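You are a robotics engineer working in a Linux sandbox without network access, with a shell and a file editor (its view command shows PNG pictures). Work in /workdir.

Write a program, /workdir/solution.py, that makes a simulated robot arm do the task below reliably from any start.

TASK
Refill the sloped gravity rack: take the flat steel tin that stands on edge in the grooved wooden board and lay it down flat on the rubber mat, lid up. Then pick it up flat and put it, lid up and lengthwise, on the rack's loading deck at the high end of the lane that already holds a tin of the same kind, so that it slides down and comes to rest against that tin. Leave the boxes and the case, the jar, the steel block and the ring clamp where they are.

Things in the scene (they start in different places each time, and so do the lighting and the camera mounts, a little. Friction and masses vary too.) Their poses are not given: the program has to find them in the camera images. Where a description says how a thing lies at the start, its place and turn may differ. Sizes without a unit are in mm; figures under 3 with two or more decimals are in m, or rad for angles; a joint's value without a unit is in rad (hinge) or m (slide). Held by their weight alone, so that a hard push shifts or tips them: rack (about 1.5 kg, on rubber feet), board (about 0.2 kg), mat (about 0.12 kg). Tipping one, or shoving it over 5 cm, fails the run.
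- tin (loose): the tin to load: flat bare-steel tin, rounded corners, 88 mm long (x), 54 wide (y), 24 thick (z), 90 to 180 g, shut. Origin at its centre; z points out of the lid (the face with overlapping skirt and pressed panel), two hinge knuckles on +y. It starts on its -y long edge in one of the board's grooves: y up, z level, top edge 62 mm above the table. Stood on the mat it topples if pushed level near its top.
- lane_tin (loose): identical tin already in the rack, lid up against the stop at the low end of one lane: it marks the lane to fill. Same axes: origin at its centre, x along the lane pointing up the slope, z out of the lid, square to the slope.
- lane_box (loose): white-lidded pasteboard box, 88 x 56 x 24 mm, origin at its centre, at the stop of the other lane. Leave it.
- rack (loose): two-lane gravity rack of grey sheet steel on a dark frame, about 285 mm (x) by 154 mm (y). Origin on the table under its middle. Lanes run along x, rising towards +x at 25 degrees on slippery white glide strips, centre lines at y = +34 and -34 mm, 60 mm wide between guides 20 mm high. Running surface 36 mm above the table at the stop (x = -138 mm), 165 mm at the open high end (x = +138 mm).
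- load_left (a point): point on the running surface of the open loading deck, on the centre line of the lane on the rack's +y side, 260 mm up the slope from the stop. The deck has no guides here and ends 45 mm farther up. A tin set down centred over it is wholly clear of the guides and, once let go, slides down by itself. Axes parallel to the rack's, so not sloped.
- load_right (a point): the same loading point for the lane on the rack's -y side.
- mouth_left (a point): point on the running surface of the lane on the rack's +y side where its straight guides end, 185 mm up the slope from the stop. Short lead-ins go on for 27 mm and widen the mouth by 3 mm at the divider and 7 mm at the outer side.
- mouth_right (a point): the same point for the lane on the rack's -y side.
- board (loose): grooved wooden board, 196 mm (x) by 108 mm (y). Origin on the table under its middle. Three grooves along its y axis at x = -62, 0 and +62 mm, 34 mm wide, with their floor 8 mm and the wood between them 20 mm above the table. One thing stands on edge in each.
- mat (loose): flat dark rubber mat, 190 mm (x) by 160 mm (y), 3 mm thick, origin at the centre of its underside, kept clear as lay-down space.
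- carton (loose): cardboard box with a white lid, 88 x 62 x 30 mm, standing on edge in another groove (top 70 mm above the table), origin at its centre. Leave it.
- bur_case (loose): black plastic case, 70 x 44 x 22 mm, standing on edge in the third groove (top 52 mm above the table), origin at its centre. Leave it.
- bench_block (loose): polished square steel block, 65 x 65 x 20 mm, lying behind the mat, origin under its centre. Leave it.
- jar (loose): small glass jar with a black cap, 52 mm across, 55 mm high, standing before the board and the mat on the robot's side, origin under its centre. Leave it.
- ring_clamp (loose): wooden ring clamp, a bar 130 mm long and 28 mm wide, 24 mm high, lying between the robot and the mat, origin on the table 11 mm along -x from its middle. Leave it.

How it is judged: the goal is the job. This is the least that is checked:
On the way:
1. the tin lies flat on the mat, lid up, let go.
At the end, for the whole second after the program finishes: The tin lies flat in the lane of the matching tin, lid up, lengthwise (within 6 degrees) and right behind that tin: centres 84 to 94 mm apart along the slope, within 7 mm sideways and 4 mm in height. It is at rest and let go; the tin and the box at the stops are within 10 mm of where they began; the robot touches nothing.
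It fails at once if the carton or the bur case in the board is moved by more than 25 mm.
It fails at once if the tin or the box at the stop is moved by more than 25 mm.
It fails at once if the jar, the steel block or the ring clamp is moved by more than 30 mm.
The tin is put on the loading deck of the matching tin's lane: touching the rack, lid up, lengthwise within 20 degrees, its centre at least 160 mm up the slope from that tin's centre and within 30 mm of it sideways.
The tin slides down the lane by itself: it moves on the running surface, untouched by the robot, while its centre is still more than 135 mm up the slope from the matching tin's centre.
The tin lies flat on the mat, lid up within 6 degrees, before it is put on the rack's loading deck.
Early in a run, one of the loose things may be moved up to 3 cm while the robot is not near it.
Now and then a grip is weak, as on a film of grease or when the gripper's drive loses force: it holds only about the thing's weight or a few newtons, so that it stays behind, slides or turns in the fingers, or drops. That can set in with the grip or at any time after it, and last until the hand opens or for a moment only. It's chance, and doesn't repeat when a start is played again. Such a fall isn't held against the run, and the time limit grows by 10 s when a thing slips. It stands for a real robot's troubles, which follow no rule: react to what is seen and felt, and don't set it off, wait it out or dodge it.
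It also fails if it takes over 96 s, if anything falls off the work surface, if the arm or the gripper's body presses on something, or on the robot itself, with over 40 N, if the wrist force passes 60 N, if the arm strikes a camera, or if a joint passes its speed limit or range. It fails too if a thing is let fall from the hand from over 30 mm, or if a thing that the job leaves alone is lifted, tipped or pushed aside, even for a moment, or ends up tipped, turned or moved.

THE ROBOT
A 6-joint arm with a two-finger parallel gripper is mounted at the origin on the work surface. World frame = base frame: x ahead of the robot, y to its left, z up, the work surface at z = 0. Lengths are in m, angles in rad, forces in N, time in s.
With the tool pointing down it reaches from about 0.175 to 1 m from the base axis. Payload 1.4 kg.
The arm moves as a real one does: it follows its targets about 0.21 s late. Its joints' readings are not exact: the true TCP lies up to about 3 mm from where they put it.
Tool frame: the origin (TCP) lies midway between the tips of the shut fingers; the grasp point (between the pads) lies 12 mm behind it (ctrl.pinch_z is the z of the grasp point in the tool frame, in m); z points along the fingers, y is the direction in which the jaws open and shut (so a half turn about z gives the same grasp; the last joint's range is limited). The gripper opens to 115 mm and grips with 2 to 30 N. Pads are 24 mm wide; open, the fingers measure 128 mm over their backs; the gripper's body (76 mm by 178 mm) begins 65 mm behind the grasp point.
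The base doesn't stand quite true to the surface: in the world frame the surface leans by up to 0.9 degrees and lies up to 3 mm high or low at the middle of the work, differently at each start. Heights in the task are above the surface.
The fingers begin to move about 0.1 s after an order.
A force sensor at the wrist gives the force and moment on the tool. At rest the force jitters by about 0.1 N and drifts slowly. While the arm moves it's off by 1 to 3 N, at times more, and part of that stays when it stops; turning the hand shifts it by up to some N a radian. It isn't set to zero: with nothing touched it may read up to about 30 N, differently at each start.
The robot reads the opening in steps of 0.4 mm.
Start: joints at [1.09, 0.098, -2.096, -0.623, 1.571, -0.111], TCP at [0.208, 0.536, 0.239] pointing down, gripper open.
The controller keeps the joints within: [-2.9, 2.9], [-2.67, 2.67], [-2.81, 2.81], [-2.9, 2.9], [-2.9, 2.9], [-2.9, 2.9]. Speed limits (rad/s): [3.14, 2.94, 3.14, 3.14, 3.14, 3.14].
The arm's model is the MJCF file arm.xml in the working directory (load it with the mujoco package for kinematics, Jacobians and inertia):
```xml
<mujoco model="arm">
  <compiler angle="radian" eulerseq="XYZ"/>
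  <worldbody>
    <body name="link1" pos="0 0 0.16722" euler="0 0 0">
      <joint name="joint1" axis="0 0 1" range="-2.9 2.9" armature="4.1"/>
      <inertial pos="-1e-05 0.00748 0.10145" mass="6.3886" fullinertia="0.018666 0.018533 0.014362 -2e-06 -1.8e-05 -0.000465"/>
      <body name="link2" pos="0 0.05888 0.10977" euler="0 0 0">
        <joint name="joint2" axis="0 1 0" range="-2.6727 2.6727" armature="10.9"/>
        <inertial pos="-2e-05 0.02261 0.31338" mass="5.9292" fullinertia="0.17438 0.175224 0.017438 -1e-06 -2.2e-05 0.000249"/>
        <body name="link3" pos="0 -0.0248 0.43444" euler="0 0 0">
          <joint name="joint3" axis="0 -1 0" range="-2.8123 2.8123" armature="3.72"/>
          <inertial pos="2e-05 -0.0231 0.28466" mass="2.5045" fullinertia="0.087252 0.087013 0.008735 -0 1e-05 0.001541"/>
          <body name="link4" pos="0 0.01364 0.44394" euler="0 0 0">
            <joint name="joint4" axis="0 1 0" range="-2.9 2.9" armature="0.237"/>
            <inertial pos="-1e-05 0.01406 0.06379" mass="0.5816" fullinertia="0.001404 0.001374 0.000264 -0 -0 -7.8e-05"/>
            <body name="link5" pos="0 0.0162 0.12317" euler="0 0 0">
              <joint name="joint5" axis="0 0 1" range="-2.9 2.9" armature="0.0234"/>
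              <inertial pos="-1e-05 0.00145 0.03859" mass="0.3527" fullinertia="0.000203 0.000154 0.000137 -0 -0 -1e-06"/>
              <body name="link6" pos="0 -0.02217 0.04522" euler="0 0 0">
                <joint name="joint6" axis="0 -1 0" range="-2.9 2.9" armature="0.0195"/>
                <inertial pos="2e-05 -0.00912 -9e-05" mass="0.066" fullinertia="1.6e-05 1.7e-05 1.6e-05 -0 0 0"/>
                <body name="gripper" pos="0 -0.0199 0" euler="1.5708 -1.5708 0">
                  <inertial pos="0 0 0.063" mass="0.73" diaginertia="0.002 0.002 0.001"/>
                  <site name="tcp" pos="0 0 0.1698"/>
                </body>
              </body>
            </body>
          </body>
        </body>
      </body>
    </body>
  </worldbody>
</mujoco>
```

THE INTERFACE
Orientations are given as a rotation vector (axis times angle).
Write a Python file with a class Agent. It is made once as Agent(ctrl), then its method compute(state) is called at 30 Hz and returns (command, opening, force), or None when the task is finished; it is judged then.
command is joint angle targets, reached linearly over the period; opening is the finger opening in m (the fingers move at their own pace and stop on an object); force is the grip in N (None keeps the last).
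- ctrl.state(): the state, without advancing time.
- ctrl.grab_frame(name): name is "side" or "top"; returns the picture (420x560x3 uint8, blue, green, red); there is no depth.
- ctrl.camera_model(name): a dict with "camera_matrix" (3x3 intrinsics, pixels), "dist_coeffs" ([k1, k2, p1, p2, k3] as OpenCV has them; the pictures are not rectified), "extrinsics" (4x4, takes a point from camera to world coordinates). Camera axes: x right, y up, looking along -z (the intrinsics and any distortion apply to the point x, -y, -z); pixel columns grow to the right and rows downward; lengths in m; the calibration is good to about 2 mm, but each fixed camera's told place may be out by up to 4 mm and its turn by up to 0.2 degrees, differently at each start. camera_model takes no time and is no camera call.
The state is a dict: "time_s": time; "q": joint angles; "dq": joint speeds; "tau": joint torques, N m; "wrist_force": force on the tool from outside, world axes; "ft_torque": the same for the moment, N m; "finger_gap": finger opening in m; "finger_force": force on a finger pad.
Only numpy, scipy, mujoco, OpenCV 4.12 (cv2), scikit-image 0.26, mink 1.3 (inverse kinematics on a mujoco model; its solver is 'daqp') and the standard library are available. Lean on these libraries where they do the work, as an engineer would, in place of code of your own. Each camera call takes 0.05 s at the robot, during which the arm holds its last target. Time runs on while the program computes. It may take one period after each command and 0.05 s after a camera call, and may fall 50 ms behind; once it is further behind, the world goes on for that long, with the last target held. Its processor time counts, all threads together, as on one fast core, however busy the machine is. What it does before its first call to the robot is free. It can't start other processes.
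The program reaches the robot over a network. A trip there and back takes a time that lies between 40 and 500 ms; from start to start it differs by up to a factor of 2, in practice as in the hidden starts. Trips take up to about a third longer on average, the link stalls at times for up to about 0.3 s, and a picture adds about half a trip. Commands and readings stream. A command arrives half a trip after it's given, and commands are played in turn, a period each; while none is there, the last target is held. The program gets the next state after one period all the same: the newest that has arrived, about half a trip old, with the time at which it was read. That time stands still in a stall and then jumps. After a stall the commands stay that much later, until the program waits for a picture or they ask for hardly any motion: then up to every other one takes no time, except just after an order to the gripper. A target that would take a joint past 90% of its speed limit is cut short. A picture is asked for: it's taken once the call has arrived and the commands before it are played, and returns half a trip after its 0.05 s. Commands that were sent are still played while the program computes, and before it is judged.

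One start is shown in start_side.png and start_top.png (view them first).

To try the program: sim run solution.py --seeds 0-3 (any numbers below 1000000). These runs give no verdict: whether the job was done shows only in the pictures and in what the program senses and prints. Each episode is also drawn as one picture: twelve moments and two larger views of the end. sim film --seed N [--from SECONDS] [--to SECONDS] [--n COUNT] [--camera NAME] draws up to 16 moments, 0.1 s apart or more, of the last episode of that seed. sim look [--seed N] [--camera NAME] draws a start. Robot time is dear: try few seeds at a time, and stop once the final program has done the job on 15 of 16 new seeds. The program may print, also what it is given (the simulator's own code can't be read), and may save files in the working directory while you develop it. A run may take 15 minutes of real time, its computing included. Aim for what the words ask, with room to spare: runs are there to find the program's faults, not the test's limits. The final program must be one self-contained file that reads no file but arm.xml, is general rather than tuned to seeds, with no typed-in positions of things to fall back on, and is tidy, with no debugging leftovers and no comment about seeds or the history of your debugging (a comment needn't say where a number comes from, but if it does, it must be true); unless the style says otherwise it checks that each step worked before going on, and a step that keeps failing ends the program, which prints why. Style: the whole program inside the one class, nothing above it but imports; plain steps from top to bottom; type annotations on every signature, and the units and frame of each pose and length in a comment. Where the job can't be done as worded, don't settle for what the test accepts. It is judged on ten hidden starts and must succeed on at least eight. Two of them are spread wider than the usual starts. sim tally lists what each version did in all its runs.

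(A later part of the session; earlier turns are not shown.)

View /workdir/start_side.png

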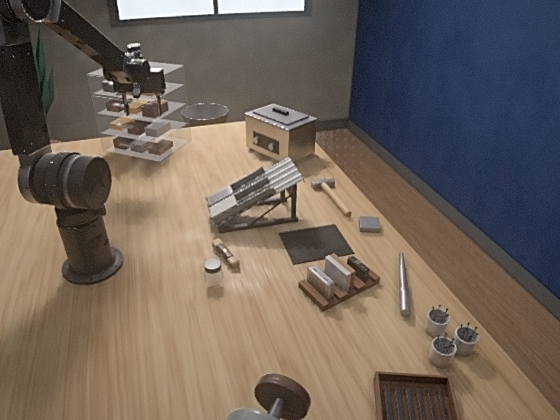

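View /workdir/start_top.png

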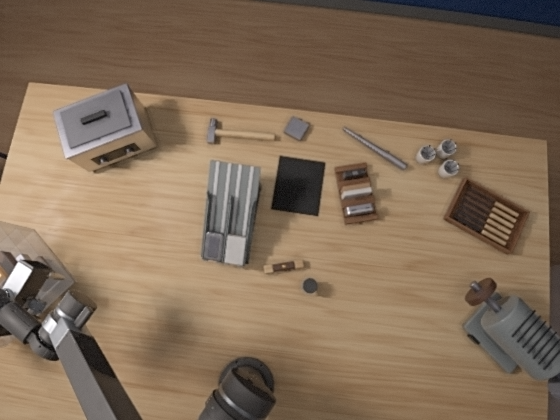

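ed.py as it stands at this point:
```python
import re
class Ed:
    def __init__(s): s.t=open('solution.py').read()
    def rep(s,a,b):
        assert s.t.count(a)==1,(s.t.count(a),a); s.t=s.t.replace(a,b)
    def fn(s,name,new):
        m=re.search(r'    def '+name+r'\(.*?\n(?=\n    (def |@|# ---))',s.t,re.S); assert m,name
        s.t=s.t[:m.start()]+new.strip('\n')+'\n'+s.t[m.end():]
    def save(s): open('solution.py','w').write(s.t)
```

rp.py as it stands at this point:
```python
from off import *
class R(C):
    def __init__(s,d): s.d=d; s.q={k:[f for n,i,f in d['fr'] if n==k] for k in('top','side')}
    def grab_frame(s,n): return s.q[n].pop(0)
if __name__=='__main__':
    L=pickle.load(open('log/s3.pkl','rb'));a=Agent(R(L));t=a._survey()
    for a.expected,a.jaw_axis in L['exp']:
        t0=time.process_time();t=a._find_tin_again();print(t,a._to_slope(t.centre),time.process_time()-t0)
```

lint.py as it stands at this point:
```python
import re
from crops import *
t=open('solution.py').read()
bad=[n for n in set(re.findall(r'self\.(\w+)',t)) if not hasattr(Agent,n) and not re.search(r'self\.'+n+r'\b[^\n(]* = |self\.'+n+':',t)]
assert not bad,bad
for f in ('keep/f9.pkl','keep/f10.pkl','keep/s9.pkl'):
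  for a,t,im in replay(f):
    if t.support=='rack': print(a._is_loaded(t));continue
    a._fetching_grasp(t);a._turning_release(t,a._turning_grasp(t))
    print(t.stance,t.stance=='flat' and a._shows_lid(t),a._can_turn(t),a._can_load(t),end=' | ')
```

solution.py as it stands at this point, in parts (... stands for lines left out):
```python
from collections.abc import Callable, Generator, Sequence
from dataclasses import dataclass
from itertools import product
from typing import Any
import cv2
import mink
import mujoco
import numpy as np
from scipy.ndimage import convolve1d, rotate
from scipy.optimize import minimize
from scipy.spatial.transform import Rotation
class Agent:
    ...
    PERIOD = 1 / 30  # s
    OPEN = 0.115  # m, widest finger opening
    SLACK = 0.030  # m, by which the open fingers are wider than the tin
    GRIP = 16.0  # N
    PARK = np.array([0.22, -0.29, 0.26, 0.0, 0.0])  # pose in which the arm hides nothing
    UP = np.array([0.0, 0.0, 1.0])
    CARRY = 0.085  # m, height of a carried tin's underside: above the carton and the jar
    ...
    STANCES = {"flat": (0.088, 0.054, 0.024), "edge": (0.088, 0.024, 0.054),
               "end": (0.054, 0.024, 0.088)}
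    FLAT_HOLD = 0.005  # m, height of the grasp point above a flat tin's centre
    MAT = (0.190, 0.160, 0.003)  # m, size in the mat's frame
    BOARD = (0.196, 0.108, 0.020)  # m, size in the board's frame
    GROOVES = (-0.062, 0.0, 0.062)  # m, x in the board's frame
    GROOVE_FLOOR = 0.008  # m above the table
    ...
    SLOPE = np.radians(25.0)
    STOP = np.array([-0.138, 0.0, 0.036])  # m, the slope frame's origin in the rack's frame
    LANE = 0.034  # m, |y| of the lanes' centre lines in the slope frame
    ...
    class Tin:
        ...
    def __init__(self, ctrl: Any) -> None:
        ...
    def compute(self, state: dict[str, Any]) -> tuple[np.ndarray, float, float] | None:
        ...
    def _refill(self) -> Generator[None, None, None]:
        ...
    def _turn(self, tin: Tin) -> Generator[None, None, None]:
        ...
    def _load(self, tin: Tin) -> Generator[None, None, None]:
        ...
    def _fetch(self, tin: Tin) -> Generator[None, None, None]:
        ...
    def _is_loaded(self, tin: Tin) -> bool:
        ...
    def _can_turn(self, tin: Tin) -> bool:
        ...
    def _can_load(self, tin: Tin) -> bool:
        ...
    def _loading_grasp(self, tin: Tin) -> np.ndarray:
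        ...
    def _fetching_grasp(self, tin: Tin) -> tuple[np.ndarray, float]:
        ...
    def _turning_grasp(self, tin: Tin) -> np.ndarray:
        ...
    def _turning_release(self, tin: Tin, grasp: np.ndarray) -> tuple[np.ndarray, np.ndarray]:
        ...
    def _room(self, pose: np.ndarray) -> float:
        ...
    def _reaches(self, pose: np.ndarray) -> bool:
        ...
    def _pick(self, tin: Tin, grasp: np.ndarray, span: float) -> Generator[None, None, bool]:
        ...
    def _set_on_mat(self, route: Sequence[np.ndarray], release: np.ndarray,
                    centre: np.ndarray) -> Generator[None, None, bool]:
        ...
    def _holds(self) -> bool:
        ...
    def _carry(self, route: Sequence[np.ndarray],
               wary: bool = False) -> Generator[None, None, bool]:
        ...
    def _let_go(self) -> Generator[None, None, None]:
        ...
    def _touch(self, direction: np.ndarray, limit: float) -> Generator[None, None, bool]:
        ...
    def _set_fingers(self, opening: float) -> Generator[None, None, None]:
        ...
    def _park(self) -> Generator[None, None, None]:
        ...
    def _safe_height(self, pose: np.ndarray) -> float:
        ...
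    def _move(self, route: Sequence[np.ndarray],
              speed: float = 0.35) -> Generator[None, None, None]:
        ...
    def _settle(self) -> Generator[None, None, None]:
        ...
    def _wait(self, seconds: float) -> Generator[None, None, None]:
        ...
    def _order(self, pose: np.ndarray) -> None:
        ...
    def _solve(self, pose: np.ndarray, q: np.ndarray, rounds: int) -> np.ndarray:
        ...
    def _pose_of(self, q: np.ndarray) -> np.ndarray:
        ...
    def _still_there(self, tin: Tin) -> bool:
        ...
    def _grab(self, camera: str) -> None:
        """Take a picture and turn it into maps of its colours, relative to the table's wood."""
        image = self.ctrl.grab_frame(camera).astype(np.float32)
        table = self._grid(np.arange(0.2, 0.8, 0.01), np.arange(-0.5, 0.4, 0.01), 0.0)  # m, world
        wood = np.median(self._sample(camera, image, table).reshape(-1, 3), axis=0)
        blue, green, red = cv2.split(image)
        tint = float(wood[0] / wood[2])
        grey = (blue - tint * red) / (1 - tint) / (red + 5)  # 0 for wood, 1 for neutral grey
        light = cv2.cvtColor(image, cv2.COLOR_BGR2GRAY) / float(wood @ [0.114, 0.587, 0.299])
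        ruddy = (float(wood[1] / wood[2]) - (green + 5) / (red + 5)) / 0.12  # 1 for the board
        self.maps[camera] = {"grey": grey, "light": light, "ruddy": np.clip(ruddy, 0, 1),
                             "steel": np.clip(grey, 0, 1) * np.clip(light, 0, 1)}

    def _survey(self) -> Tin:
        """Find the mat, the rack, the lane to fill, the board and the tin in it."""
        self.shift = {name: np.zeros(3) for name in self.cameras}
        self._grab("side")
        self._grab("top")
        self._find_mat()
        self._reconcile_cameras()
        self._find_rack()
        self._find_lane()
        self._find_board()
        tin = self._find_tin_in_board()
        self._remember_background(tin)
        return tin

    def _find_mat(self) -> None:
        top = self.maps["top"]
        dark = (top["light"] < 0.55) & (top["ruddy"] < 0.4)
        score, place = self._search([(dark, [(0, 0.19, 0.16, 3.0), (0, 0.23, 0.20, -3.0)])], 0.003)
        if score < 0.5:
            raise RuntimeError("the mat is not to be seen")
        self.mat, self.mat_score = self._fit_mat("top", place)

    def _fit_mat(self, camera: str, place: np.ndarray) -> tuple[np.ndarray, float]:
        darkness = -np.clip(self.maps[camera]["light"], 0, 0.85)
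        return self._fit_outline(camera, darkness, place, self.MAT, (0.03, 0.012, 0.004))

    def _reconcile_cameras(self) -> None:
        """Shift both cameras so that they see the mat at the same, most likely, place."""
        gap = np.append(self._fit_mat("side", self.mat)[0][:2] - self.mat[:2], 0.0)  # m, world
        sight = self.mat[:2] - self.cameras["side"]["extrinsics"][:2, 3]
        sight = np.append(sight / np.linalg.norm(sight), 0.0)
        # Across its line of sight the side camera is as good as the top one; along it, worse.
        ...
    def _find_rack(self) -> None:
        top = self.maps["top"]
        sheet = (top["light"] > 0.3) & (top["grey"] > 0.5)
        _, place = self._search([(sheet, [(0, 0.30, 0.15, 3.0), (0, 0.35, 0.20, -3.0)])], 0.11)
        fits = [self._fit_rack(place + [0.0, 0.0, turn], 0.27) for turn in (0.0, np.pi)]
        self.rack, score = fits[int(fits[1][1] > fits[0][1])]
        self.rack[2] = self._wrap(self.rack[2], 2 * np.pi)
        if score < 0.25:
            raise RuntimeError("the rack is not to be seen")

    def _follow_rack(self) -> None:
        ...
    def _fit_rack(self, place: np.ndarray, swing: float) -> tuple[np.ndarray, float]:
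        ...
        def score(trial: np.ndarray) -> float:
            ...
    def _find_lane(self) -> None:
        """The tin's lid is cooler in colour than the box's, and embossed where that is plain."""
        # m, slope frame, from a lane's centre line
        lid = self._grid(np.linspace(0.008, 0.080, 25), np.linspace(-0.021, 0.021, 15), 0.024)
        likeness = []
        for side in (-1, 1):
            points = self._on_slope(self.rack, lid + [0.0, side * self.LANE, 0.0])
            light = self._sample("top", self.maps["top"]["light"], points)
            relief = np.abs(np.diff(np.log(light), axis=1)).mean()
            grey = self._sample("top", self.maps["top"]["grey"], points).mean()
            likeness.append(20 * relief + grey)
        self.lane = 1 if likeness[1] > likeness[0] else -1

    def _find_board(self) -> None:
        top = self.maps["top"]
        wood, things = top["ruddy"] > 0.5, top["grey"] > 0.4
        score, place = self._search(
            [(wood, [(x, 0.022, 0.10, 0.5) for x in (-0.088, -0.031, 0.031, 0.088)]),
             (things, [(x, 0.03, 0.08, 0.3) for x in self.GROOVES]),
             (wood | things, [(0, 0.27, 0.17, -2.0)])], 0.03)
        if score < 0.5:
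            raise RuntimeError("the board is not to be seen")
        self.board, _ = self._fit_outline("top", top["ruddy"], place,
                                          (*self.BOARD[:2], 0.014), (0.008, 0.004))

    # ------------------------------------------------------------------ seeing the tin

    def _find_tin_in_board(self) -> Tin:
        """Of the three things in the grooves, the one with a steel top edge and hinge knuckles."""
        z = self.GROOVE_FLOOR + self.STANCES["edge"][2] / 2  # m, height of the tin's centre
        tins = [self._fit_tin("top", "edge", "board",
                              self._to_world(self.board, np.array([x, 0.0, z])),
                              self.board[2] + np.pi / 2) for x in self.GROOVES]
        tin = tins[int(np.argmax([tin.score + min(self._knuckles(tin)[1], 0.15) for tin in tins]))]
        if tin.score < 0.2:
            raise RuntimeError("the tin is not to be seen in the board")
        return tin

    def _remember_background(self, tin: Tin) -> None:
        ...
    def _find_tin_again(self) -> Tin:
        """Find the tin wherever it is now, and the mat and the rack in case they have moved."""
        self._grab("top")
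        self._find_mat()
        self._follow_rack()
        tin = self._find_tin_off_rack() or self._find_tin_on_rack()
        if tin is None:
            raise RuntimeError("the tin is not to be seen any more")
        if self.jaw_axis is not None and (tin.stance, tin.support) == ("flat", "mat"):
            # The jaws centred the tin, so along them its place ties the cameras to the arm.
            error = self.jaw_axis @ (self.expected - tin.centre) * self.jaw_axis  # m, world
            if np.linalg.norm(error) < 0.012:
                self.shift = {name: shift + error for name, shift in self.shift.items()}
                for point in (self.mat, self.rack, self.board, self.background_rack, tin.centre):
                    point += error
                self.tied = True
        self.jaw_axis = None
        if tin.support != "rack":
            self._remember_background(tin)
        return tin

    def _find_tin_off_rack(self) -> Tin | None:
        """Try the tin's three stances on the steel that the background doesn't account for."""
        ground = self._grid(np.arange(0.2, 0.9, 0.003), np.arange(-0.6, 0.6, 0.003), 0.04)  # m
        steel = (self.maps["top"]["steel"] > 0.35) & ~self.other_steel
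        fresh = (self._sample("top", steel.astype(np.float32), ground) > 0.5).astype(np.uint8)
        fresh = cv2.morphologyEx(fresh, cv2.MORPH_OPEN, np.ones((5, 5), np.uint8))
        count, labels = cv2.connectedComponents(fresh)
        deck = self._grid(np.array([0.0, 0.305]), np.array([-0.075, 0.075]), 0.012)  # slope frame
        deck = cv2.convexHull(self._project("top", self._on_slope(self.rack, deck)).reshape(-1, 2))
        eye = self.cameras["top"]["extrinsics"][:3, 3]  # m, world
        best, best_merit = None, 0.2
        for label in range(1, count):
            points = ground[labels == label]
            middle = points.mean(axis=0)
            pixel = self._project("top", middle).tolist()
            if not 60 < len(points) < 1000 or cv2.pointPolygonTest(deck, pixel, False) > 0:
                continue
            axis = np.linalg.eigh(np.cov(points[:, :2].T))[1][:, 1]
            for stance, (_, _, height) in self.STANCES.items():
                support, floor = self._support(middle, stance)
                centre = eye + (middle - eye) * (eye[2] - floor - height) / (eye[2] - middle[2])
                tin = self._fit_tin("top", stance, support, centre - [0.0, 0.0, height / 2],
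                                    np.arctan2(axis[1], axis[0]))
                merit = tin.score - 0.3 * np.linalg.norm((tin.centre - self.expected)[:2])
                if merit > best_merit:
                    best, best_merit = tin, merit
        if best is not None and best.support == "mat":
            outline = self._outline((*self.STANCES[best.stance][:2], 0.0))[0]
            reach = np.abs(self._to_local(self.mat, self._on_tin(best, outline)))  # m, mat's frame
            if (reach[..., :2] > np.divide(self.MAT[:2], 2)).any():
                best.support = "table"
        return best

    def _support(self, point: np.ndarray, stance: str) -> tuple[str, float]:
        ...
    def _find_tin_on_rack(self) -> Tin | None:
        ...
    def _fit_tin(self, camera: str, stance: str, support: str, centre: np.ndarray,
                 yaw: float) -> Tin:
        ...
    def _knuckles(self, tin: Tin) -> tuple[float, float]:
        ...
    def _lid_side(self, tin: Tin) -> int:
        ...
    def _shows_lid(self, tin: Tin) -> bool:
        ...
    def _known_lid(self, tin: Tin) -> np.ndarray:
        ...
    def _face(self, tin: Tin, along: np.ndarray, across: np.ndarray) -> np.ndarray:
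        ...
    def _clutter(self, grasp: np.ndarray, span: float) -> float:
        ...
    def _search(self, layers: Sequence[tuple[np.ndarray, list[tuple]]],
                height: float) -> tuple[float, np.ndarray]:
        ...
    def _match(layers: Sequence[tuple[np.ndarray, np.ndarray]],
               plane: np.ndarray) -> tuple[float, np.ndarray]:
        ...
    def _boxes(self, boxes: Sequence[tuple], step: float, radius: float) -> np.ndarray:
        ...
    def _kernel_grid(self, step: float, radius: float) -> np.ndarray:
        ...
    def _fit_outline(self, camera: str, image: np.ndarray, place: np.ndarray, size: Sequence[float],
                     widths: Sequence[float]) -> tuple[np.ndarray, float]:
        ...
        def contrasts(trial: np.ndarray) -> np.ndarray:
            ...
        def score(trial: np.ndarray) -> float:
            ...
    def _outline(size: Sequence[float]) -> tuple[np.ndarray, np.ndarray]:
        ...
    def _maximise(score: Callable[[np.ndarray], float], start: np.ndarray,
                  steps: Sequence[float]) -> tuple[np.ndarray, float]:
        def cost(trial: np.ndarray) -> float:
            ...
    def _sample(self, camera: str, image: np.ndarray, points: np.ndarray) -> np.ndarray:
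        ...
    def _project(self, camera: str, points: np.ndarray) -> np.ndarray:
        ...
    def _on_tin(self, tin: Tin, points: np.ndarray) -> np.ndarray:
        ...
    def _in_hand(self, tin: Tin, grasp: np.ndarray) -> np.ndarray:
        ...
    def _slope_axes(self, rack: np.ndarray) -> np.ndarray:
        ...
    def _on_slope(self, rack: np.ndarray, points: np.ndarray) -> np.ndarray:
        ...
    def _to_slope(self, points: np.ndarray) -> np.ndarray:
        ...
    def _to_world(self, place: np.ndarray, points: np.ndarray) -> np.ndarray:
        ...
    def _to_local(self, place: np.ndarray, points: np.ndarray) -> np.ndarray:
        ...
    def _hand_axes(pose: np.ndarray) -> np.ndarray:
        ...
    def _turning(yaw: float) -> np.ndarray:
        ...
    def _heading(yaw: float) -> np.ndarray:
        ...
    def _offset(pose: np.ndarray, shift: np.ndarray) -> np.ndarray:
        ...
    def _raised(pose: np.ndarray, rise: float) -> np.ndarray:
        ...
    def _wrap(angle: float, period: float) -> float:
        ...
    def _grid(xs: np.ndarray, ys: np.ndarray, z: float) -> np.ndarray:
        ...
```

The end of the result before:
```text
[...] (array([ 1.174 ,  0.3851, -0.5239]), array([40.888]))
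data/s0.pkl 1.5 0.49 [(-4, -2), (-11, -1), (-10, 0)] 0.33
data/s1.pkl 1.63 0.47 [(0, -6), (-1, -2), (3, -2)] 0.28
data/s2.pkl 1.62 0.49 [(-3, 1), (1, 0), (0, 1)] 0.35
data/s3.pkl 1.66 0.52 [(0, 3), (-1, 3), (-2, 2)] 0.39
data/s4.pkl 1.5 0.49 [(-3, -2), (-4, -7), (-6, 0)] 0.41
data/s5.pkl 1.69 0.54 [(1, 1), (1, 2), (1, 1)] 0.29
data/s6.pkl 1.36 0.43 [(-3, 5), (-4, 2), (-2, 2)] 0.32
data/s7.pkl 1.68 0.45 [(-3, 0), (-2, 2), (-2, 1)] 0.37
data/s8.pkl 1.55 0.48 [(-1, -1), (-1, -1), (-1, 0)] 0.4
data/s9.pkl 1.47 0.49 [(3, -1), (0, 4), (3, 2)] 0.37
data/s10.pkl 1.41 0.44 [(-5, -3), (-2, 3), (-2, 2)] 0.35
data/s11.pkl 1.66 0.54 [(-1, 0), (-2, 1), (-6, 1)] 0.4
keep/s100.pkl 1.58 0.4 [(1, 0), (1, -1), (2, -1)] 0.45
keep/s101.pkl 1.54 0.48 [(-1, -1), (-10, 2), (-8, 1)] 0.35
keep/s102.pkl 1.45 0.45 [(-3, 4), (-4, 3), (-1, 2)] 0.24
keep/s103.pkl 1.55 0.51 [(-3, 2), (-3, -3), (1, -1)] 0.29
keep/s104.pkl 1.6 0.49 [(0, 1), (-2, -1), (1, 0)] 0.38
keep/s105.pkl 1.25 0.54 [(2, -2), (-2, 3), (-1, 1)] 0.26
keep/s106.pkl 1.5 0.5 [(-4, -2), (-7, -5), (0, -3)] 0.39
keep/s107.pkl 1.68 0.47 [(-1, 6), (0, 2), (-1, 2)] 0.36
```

```bash
cd /workdir; python - <<'E'
from ed import Ed
e=Ed()
e.fn('_reconcile_cameras','''
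    def _align_side_camera(self) -> None:
        """Shift the side camera so that it sees the mat where the top camera does."""
        seen, _ = self._fit_mat("side", self.mat)
        self.shift["side"] = np.append(self.mat[:2] - seen[:2], 0.0)
''')
e.rep('''        self._find_mat()
        self._reconcile_cameras()
''','''        self._align_top_camera()
        self._find_mat()
        self._align_side_camera()
''')
e.rep('''    def _find_mat(''','''    def _align_top_camera(self) -> None:
        """Shift the top camera so that it sees the parked gripper's steel back where it is."""
        back = (0.042, 0.168, self.PARK[2] + 0.158)  # m: size along x and y, height above the table
        seen, score = self._fit_outline("top", self.maps["top"]["steel"], self.PARK[[0, 1, 3]],
                                        back, (0.012, 0.004))
        error = np.append(self.PARK[:2] - seen[:2], 0.0)  # m, world
        if score > 0.1 and np.linalg.norm(error) < 0.012:
            self.shift["top"] = 1.2 * error  # an error in the camera's turn grows down to the table

    def _find_mat(''')
e.fn('_find_board','''
    def _find_board(self) -> None:
        """Four bars of wood, darker and redder than the table, with a thing in each gap."""
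        top = self.maps["top"]
        table = cv2.medianBlur(np.clip(128 * top["light"], 1, 255).astype(np.uint8), 81) / 128
        dark = np.clip((1 - top["light"] / table) / 0.3, 0, 1)
        wood = np.clip(top["ruddy"] + dark / 2, 0, 1) * (top["grey"] < 0.3)
        things = top["grey"] > 0.4
        bars = (-0.088, -0.031, 0.031, 0.088)  # m, x in the board's frame
        score, self.board = self._search(
            [(wood, [(x, 0.022, 0.10, 0.5) for x in bars]),
             (things, [(x, 0.03, 0.08, 0.5) for x in self.GROOVES]
              + [(x, 0.014, 0.08, -0.5) for x in bars[1:3]]),
             (wood + things, [(0, 0.27, 0.17, -2.0)])], 0.03)
        if score < 0.75:
            raise RuntimeError("the board is not to be seen")
''')
e.rep('''        if tin.score < 0.2:
            raise RuntimeError("the tin is not to be seen in the board")
''','''        if tin.score < 0.13:
            raise RuntimeError("the tin is not to be seen in the board")
        self.board[2] = tin.yaw - np.pi / 2  # finer than the search's steps
''')
e.rep("best, best_merit = None, 0.2","best, best_merit = None, 0.13")
e.save()
E
mkdir -p looks; for s in $(seq 200 247); do f=$(sim look --seed $s --camera top | awk '{print $2}'); [ -f "$f" ] && cp $f looks/$s.png; done; ls looks | wc -l
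cat > lk.py <<'E'
from rp import *
import glob
d0=load(3);A=[]
for f in sorted(glob.glob('looks/*.png'))+['keep/s102.pkl','keep/s105.pkl']:
    if 'png' in f: im=cv2.imread(f);a=Agent(C(dict(d0,top=[im])))
    else: L=pickle.load(open(f,'rb'));im=L['fr'][1][2];a=Agent(R(L))
    sc=[];o=a._search
    def w(*x): r=o(*x);sc.append(round(r[0],2));return r
    a._search=w
    try: t=a._survey()
    except RuntimeError as x: print(f,x,sc);continue
    ts=[a._fit_tin("top", "edge", "board",a._to_world(a.board, np.array([x, 0.0, .035])),a.board[2] + np.pi / 2) for x in a.GROOVES]
    m=sorted(q.score+min(a._knuckles(q)[1],.15) for q in ts)
    l,r=a._face(t, np.linspace(-0.018, 0.018, 13), np.array([0.007, -0.007]));k=a._knuckles(t)
    g=a._turning_grasp(t);rel,_=a._turning_release(t,g)
    print(f[-7:-4],sc,'rack %.2f'%a._fit_rack(a.rack,0)[1],'tin %.2f margin %.2f'%(t.score,m[2]-m[1]),'lid %.1f %.1f d%.2f'%((l-r)/(l+r)/.04,k[0]*1e3,k[1]),a._can_turn(t),'j4z %.3f'%a.arm.data.body('link4').xpos[2] if a._reaches(g) else '','room %.3f'%a._room(rel),round(rel[3]-a.rack[2],1))
    im=im.copy()
    for P,c in((a._on_tin(t,np.zeros(3)),(0,0,255)),(a._on_slope(a.rack,np.array([.13,a.lane*.034,.02])),(0,255,0)),(np.r_[a.mat[:2],0],(255,0,0))): cv2.circle(im,a._project('top',P).round().astype(int),2,c,-1)
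    A.append(im[130:320,110:430])
cv2.imwrite('z.png',tile(A,6))
E
python lk.py
```

View /workdir/z.png

```text
48
200 [0.94, 0.75, 1.64] rack 0.56 tin 0.36 margin 0.34 lid 1.7 0.1 d0.13 True j4z 0.142 room 0.078 0.0
201 [0.9, 0.95, 1.54] rack 0.51 tin 0.24 margin 0.20 lid 1.9 0.2 d0.24 True j4z 0.158 room 0.076 0.0
202 [0.92, 0.88, 1.67] rack 0.52 tin 0.42 margin 0.37 lid 3.0 0.2 d0.22 True j4z 0.161 room 0.079 0.0
203 [0.92, 0.86, 1.63] rack 0.55 tin 0.48 margin 0.44 lid 1.3 1.5 d0.17 True j4z 0.156 room 0.088 0.0
204 [0.9, 0.92, 1.56] rack 0.50 tin 0.35 margin 0.24 lid 1.8 -0.3 d0.19 True j4z 0.140 room 0.072 0.0
205 [0.91, 0.89, 1.66] rack 0.60 tin 0.42 margin 0.38 lid 2.3 0.6 d0.21 True j4z 0.180 room 0.056 0.0
206 [0.92, 0.92, 1.37] rack 0.50 tin 0.35 margin 0.32 lid 2.2 0.2 d0.16 True j4z 0.160 room 0.058 0.0
207 [0.93, 0.9, 1.67] rack 0.40 tin 0.38 margin 0.29 lid 1.9 0.9 d0.24 True j4z 0.172 room 0.047 0.0
208 [0.91, 0.8, 1.48] rack 0.35 tin 0.26 margin 0.12 lid 2.6 0.2 d0.10 True j4z 0.144 room 0.060 0.0
209 [0.9, 0.9, 1.38] rack 0.50 tin 0.38 margin 0.36 lid -0.4 1.8 d0.23 True j4z 0.146 room 0.113 0.0
210 [0.91, 0.91, 1.53] rack 0.46 tin 0.37 margin 0.33 lid 1.8 1.0 d0.20 True j4z 0.150 room 0.071 0.0
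211 [0.91, 0.85, 1.79] rack 0.49 tin 0.49 margin 0.44 lid 2.1 1.7 d0.22 True j4z 0.172 room 0.087 0.0
212 [0.92, 0.86, 1.29] rack 0.53 tin 0.31 margin 0.27 lid 2.2 1.1 d0.14 True j4z 0.148 room 0.148 0.0
213 [0.92, 0.78, 1.58] rack 0.41 tin 0.35 margin 0.31 lid 0.2 1.0 d0.19 True j4z 0.148 room 0.067 0.0
214 [0.92, 0.91, 1.51] rack 0.48 tin 0.38 margin 0.32 lid 2.7 0.8 d0.16 True j4z 0.158 room 0.093 0.0
215 [0.91, 0.93, 1.59] rack 0.57 tin 0.25 margin 0.17 lid 2.5 0.7 d0.11 True j4z 0.201 room 0.041 0.0
216 [0.95, 0.83, 1.67] rack 0.58 tin 0.42 margin 0.36 lid 2.3 -0.0 d0.15 True j4z 0.146 room 0.035 0.0
217 [0.91, 0.87, 1.16] rack 0.60 tin 0.26 margin 0.21 lid 2.9 1.3 d0.10 True j4z 0.148 room 0.038 0.0
218 [0.93, 0.9, 1.61] rack 0.59 tin 0.31 margin 0.15 lid 2.6 -0.0 d0.13 True j4z 0.141 room 0.130 0.0
looks/219.png the mat is not to be seen [0.36]
220 [0.91, 0.94, 1.32] rack 0.57 tin 0.36 margin 0.33 lid 2.2 1.1 d0.16 True j4z 0.172 room 0.018 0.0
221 [0.93, 0.92, 1.46] rack 0.54 tin 0.28 margin 0.27 lid 3.3 -0.3 d0.15 True j4z 0.157 room 0.032 0.0
222 [0.92, 0.89, 1.4] rack 0.52 tin 0.27 margin 0.22 lid 2.6 1.8 d0.13 True j4z 0.171 room 0.192 0.0
223 [0.91, 0.9, 1.51] rack 0.58 tin 0.34 margin 0.30 lid 3.0 0.8 d0.25 True j4z 0.151 room 0.096 0.0
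224 [0.94, 0.9, 1.47] rack 0.50 tin 0.35 margin 0.32 lid 2.6 0.7 d0.14 True j4z 0.172 room 0.040 0.0
225 [0.91, 0.9, 1.39] rack 0.48 tin 0.28 margin 0.22 lid 2.6 1.6 d0.13 True j4z 0.167 room 0.140 0.0
226 [0.94, 0.85, 1.36] rack 0.59 tin 0.35 margin 0.21 lid 0.4 0.4 d0.18 True j4z 0.138 room 0.151 0.0
227 [0.91, 0.91, 1.5] rack 0.46 tin 0.41 margin 0.37 lid 0.7 1.0 d0.14 True j4z 0.183 room 0.027 0.0
228 [0.92, 0.88, 1.47] rack 0.43 tin 0.42 margin 0.38 lid 2.6 0.3 d0.19 True j4z 0.176 room 0.028 0.0
229 [0.91, 0.87, 1.44] rack 0.57 tin 0.39 margin 0.35 lid 1.9 0.2 d0.23 True j4z 0.177 room 0.139 0.0
230 [0.93, 0.89, 1.6] rack 0.61 tin 0.35 margin 0.28 lid 1.5 1.5 d0.12 True j4z 0.154 room 0.118 0.0
231 [0.92, 0.9, 1.61] rack 0.29 tin 0.31 margin 0.23 lid 2.9 0.5 d0.19 True j4z 0.142 room 0.081 0.0
232 [0.93, 0.9, 1.44] rack 0.49 tin 0.41 margin 0.36 lid 0.8 1.1 d0.15 True j4z 0.145 room 0.140 0.0
233 [0.87, 0.91, 1.62] rack 0.62 tin 0.49 margin 0.42 lid 0.5 0.3 d0.16 True j4z 0.143 room 0.031 0.0
234 [0.89, 0.89, 1.64] rack 0.52 tin 0.45 margin 0.35 lid 1.4 0.7 d0.19 True j4z 0.139 room 0.044 0.0
235 [0.93, 0.93, 1.53] rack 0.34 tin 0.32 margin 0.28 lid 1.2 1.7 d0.12 True j4z 0.188 room 0.067 0.0
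236 [0.93, 0.87, 1.63] rack 0.57 tin 0.46 margin 0.39 lid 2.0 1.3 d0.22 True j4z 0.155 room 0.112 0.0
237 [0.92, 0.87, 1.6] rack 0.52 tin 0.42 margin 0.37 lid 3.0 1.3 d0.22 True j4z 0.175 room 0.119 0.0
238 [0.93, 0.85, 1.55] rack 0.51 tin 0.46 margin 0.42 lid -0.2 1.7 d0.23 True j4z 0.153 room 0.101 0.0
239 [0.91, 0.88, 1.54] rack 0.61 tin 0.33 margin 0.22 lid 2.8 0.9 d0.13 True j4z 0.139 room 0.100 0.0
240 [0.91, 0.93, 1.66] rack 0.55 tin 0.41 margin 0.37 lid 3.3 0.6 d0.16 True j4z 0.195 room 0.029 0.0
241 [0.89, 0.9, 1.53] rack 0.59 tin 0.42 margin 0.38 lid 1.4 0.7 d0.17 True j4z 0.145 room 0.027 0.0
242 [0.89, 0.93, 1.44] rack 0.57 tin 0.34 margin 0.33 lid 3.7 0.5 d0.22 True j4z 0.167 room 0.048 0.0
243 [0.91, 0.82, 1.62] rack 0.47 tin 0.30 margin 0.25 lid 3.2 0.9 d0.17 True j4z 0.144 room 0.078 0.0
244 [0.92, 0.88, 1.52] rack 0.53 tin 0.26 margin 0.18 lid 0.9 0.6 d0.09 True j4z 0.151 room 0.220 0.0
245 [0.93, 0.87, 1.36] rack 0.51 tin 0.33 margin 0.28 lid 0.7 1.3 d0.13 True j4z 0.160 room 0.111 0.0
246 [0.93, 0.83, 1.62] rack 0.56 tin 0.40 margin 0.36 lid 2.4 0.5 d0.14 True j4z 0.160 room 0.041 0.0
247 [0.91, 0.9, 1.44] rack 0.47 tin 0.37 margin 0.18 lid 3.5 0.0 d0.22 True j4z 0.139 room 0.058 0.0
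102 [0.92, 0.92, 1.41] rack 0.46 tin 0.23 margin 0.15 lid 1.9 0.7 d0.15 True j4z 0.152 room 0.079 0.0
105 [0.92, 0.89, 1.22] rack 0.45 tin 0.28 margin 0.22 lid 2.0 0.9 d0.12 True j4z 0.149 room 0.220 0.0
```

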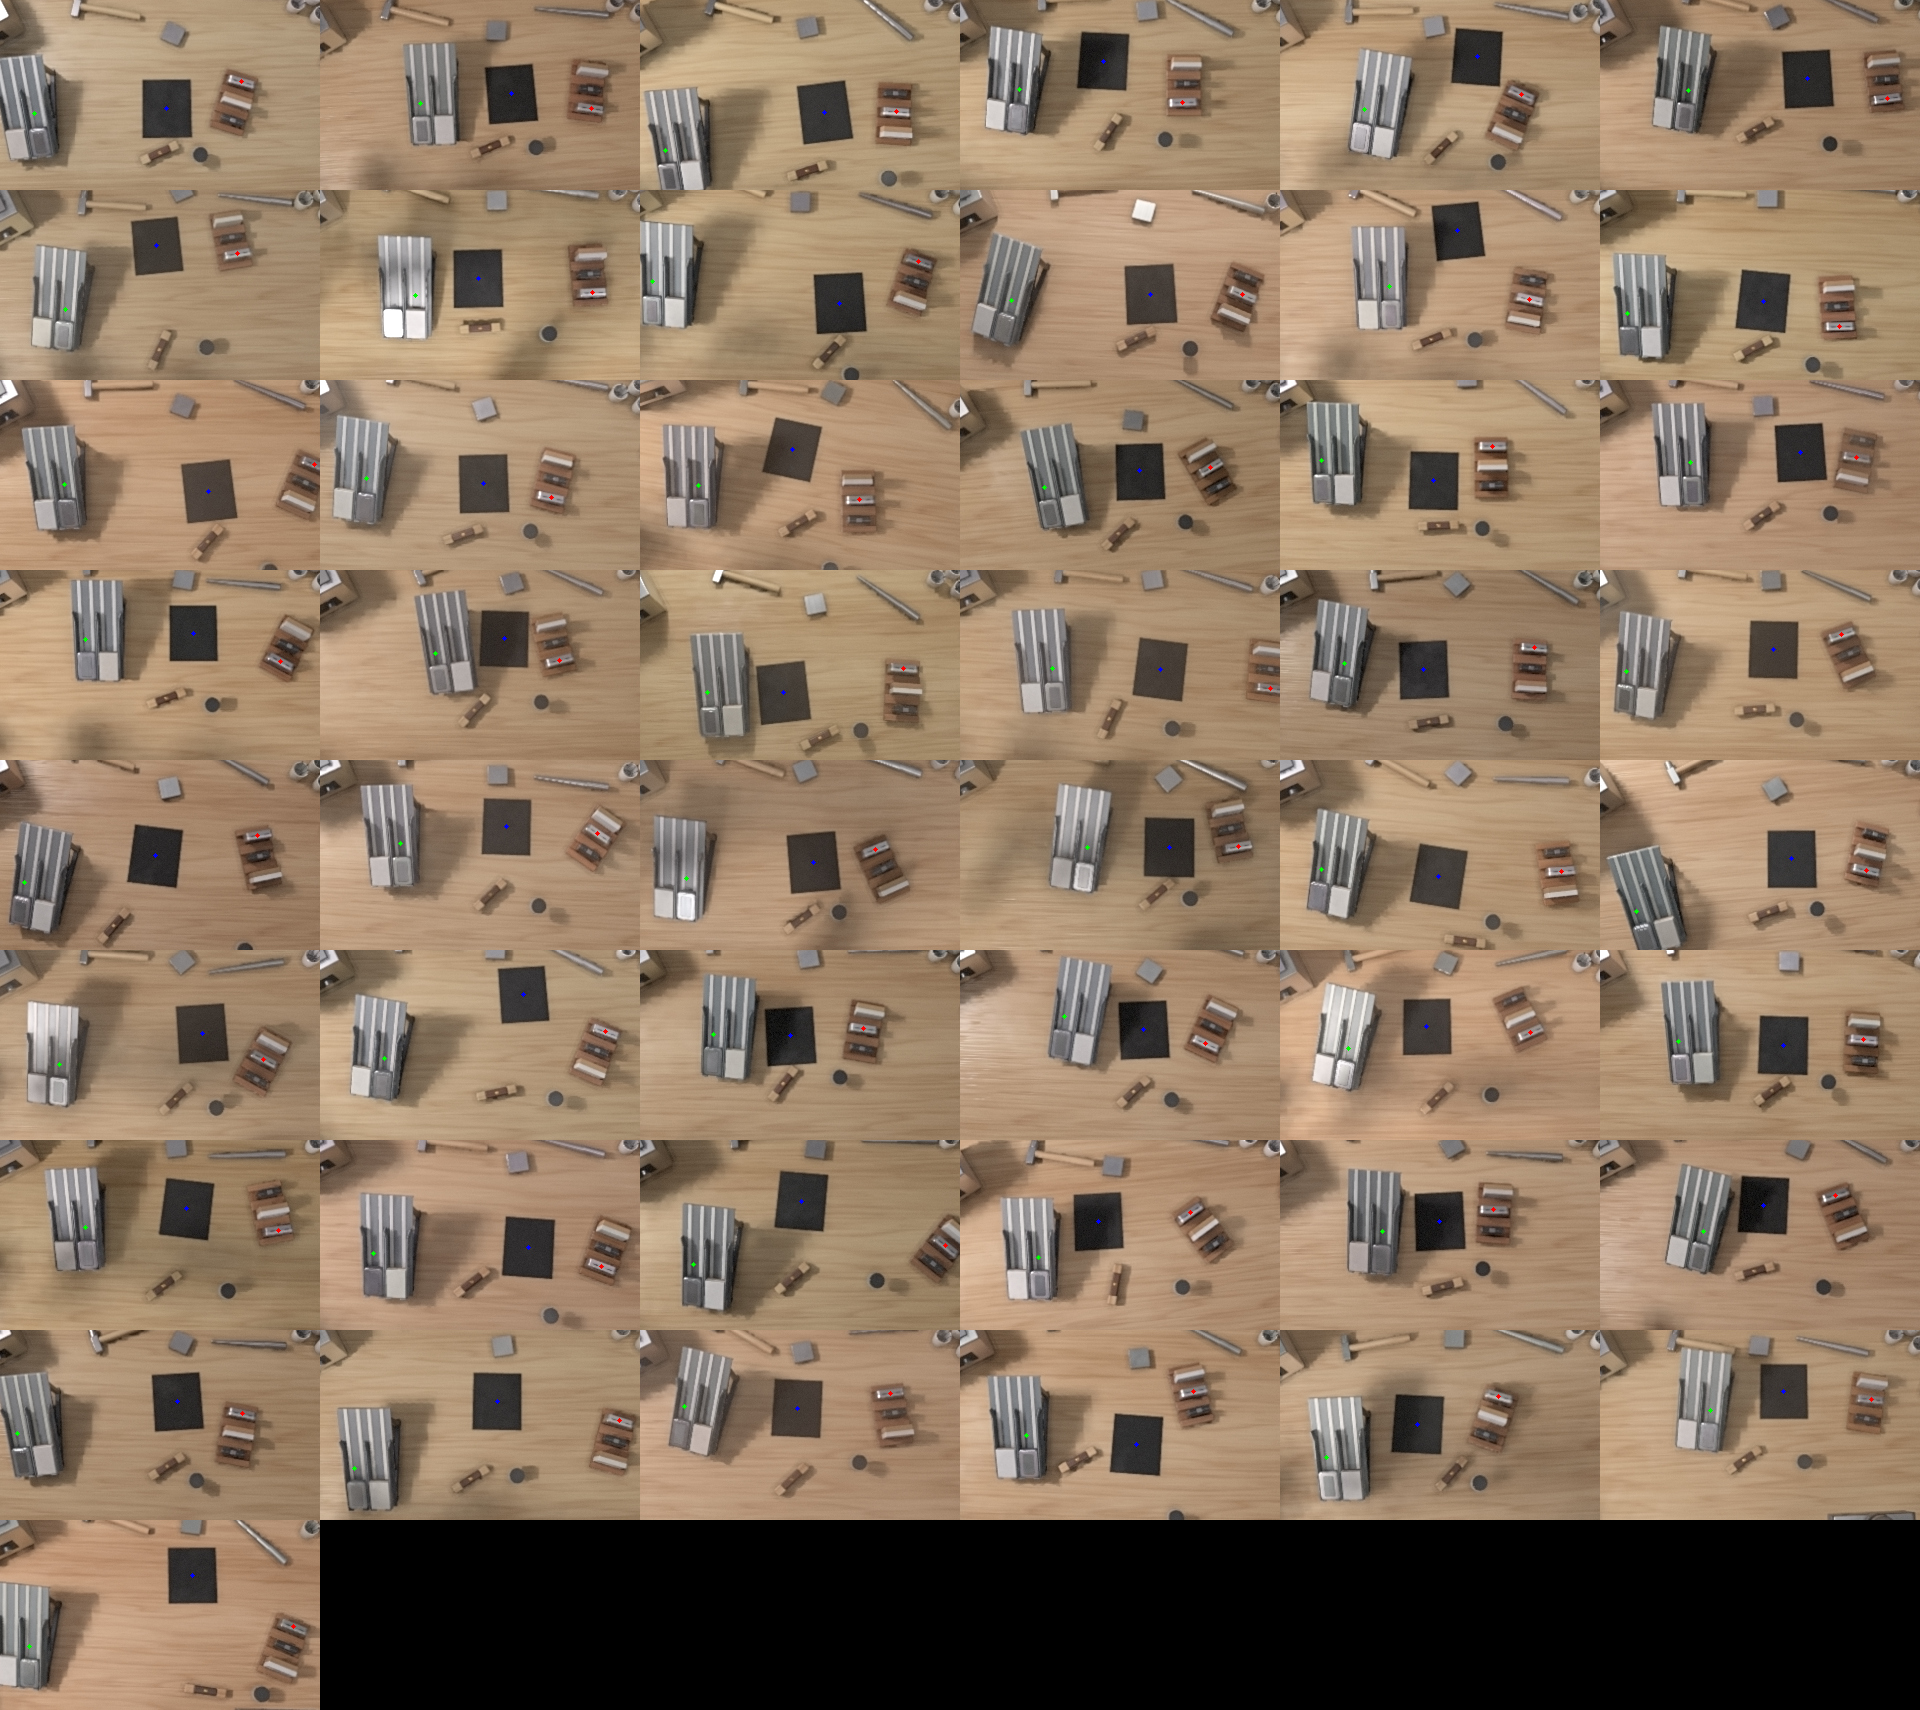

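```bash
cd /workdir; python - <<'E'
from rp import *
d0=load(3);A=[]
for s in (207,219,231,235,227,247):
    im=cv2.imread(f'looks/{s}.png');A.append(cv2.resize(im[120:330,110:430],None,fx=2,fy=2,interpolation=cv2.INTER_CUBIC))
    a=Agent(C(dict(d0,top=[im])));a._grab('top');a._find_rack()
    lid = a._grid(np.linspace(0.008, 0.080, 25), np.linspace(-0.021, 0.021, 15), 0.024);o=[]
    for side in (1,-1):
        p=a._on_slope(a.rack, lid + [0.0, side * a.LANE, 0.0]);l=a._sample('top',a.maps['top']['light'],p)
        o+=[20*np.abs(np.diff(np.log(l), axis=1)).mean(),a._sample('top',a.maps['top']['grey'],p).mean(),l.mean(),(a._sample('top',im,p).min(-1)>243).mean()]
    print(s,np.round(o,2))
cv2.imwrite('z.png',tile(A,3))
E
```

View /workdir/z.png

```text
207 [0.   0.98 1.76 1.   0.09 0.91 1.65 0.03]
219 [0.1  0.74 1.38 0.   0.74 0.9  1.1  0.  ]
231 [0.27 0.81 1.25 0.   0.67 0.91 1.3  0.  ]
235 [0.1  0.85 1.54 0.   0.67 0.89 1.35 0.05]
227 [0.1  0.86 1.53 0.   0.35 1.02 1.78 0.13]
247 [0.91 0.92 1.23 0.   0.13 0.85 1.24 0.  ]
```

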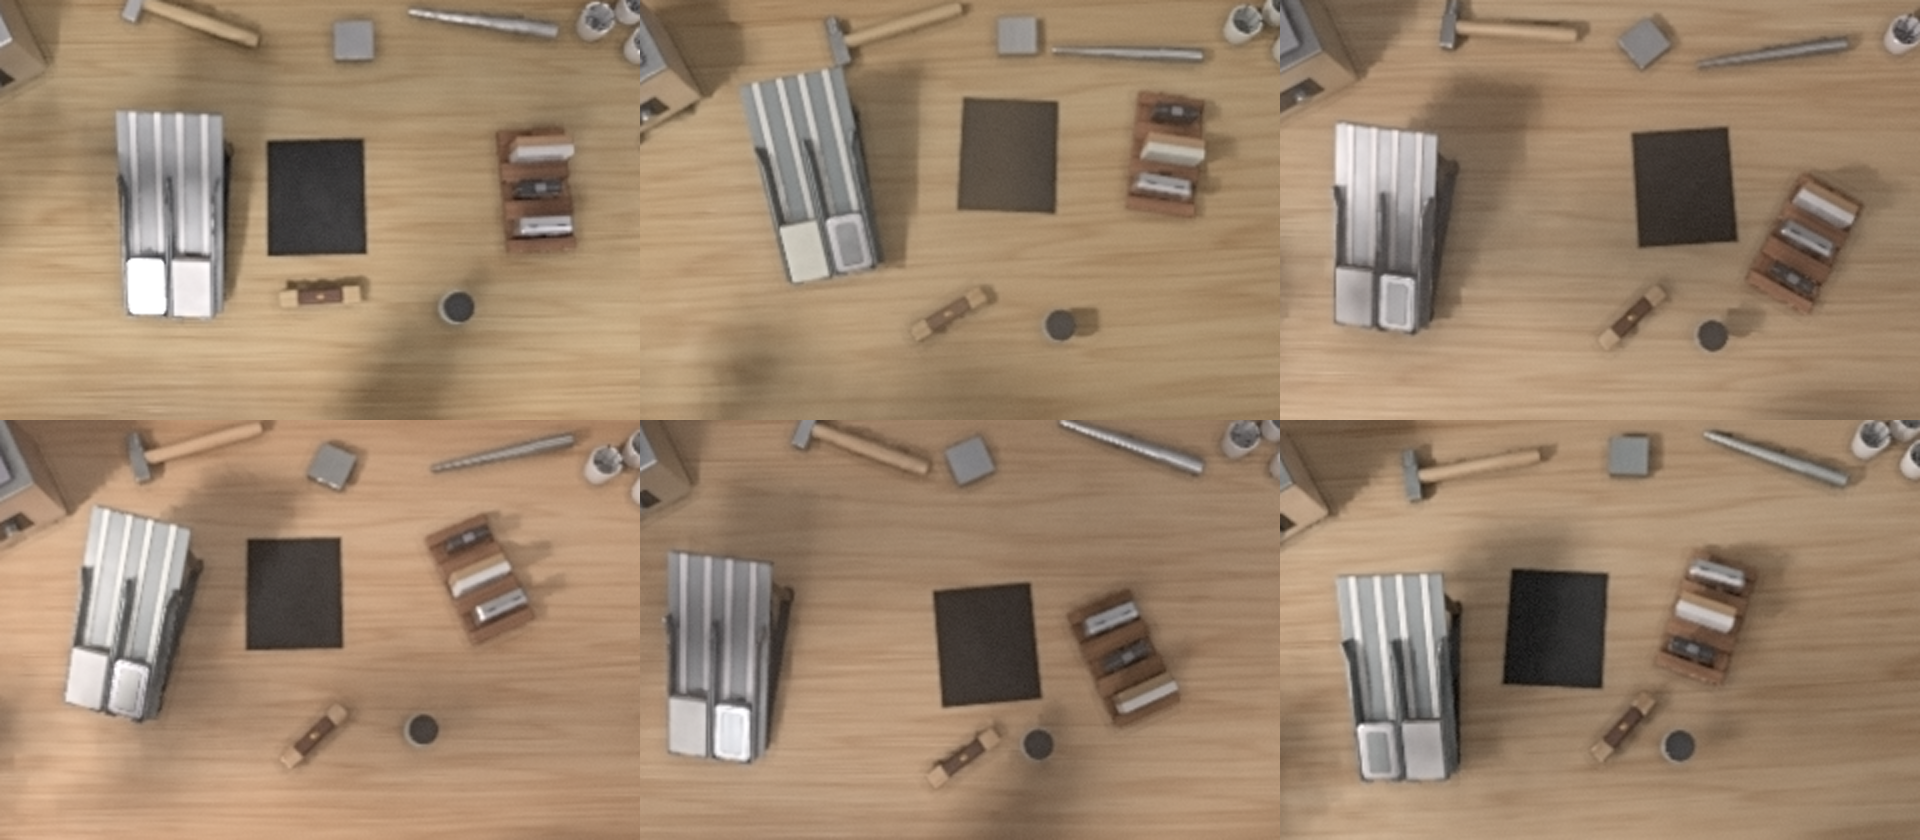

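```bash
cd /workdir; python - <<'E'
from ed import Ed
e=Ed()
e.rep('''"steel": np.clip(grey, 0, 1) * np.clip(light, 0, 1)}''','''"steel": np.clip(grey, 0, 1) * np.clip(light, 0, 1),
                             "glare": (image.min(axis=2) > 247).astype(np.float32)}''')
e.rep("The tin's lid is cooler in colour than the box's, and embossed where that is plain.","Unlike the box's lid, the tin's is embossed, cool in colour, and may glare.")
e.rep('''            light = self._sample("top", self.maps["top"]["light"], points)
            relief''','''            light, grey, glare = (self._sample("top", self.maps["top"][name], points)
                                  for name in ("light", "grey", "glare"))
            relief''')
e.rep('''            grey = self._sample("top", self.maps["top"]["grey"], points).mean()
            likeness.append(20 * relief + grey)
''','''            likeness.append(20 * relief + grey.mean() + 0.4 * glare.mean())
''')
e.rep('''dark = (top["light"] < 0.55) & (top["ruddy"] < 0.4)''','''dark = np.clip((0.8 - top["light"]) / 0.3, 0, 1) * (top["ruddy"] < 0.4)''')
e.rep('''        if score < 0.5:
            raise RuntimeError("the mat''','''        if score < 0.3:
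            raise RuntimeError("the mat''')
e.rep("if score < 0.25:","if score < 0.18:")
e.save()
E
python - <<'E'
from rp import *
import glob
d0=load(3);O=[];F=sorted(glob.glob('looks/*.png'));A=[]
for f in F:
    im=cv2.imread(f);a=Agent(C(dict(d0,top=[im])));sc=[];o=a._search;rs=[];o2=a._fit_rack
    def w(*x): r=o(*x);sc.append(r[0]);return r
    def w2(*x): r=o2(*x);rs.append(r[1]);return r
    a._search=w;a._fit_rack=w2;t=a._survey()
    P=a._to_world(a.mat,a._grid(np.linspace(-.08,.08,20),np.linspace(-.07,.07,20),.003))
    T=a._on_tin(t,a._grid(np.linspace(-.012,.012,8),np.linspace(-.007,.007,8),0))
    O.append([sc[0],a.mat_score,abs(rs[0]-rs[1]),np.percentile(a._sample('top',a.maps['top']['steel'],P),95),a._sample('top',a.maps['top']['steel'],T).mean(),a.mat[2],a.rack[2]])
    v=a._sample('top',im,a._on_slope(a.rack,a._grid(np.arange(.11,-.01,-.001),np.arange(.08,-.08,-.001)*a.lane,.024)));A.append(v)
O=np.array(O);print(O.min(0),O.max(0),[F[i][-7:-4] for i in O.argmin(0)])
cv2.imwrite('z.png',tile(A,10))
E
python lint.py
```

View /workdir/z.png

```text
[ 0.7299  0.1663  0.1235  0.1453  0.5133 -0.1905 -0.3218] [0.9444 0.4347 0.3797 0.3793 0.9571 0.1475 0.254 ] ['233', '215', '213', '224', '217', '214', '209']
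edge False True False | flat False True True | edge False True True | flat True True True | True
edge False True False | flat False True True | edge False True True | flat True True True | True
edge False True False | edge False True False | flat True True True | flat True True True | edge False True True | flat True True True |
```

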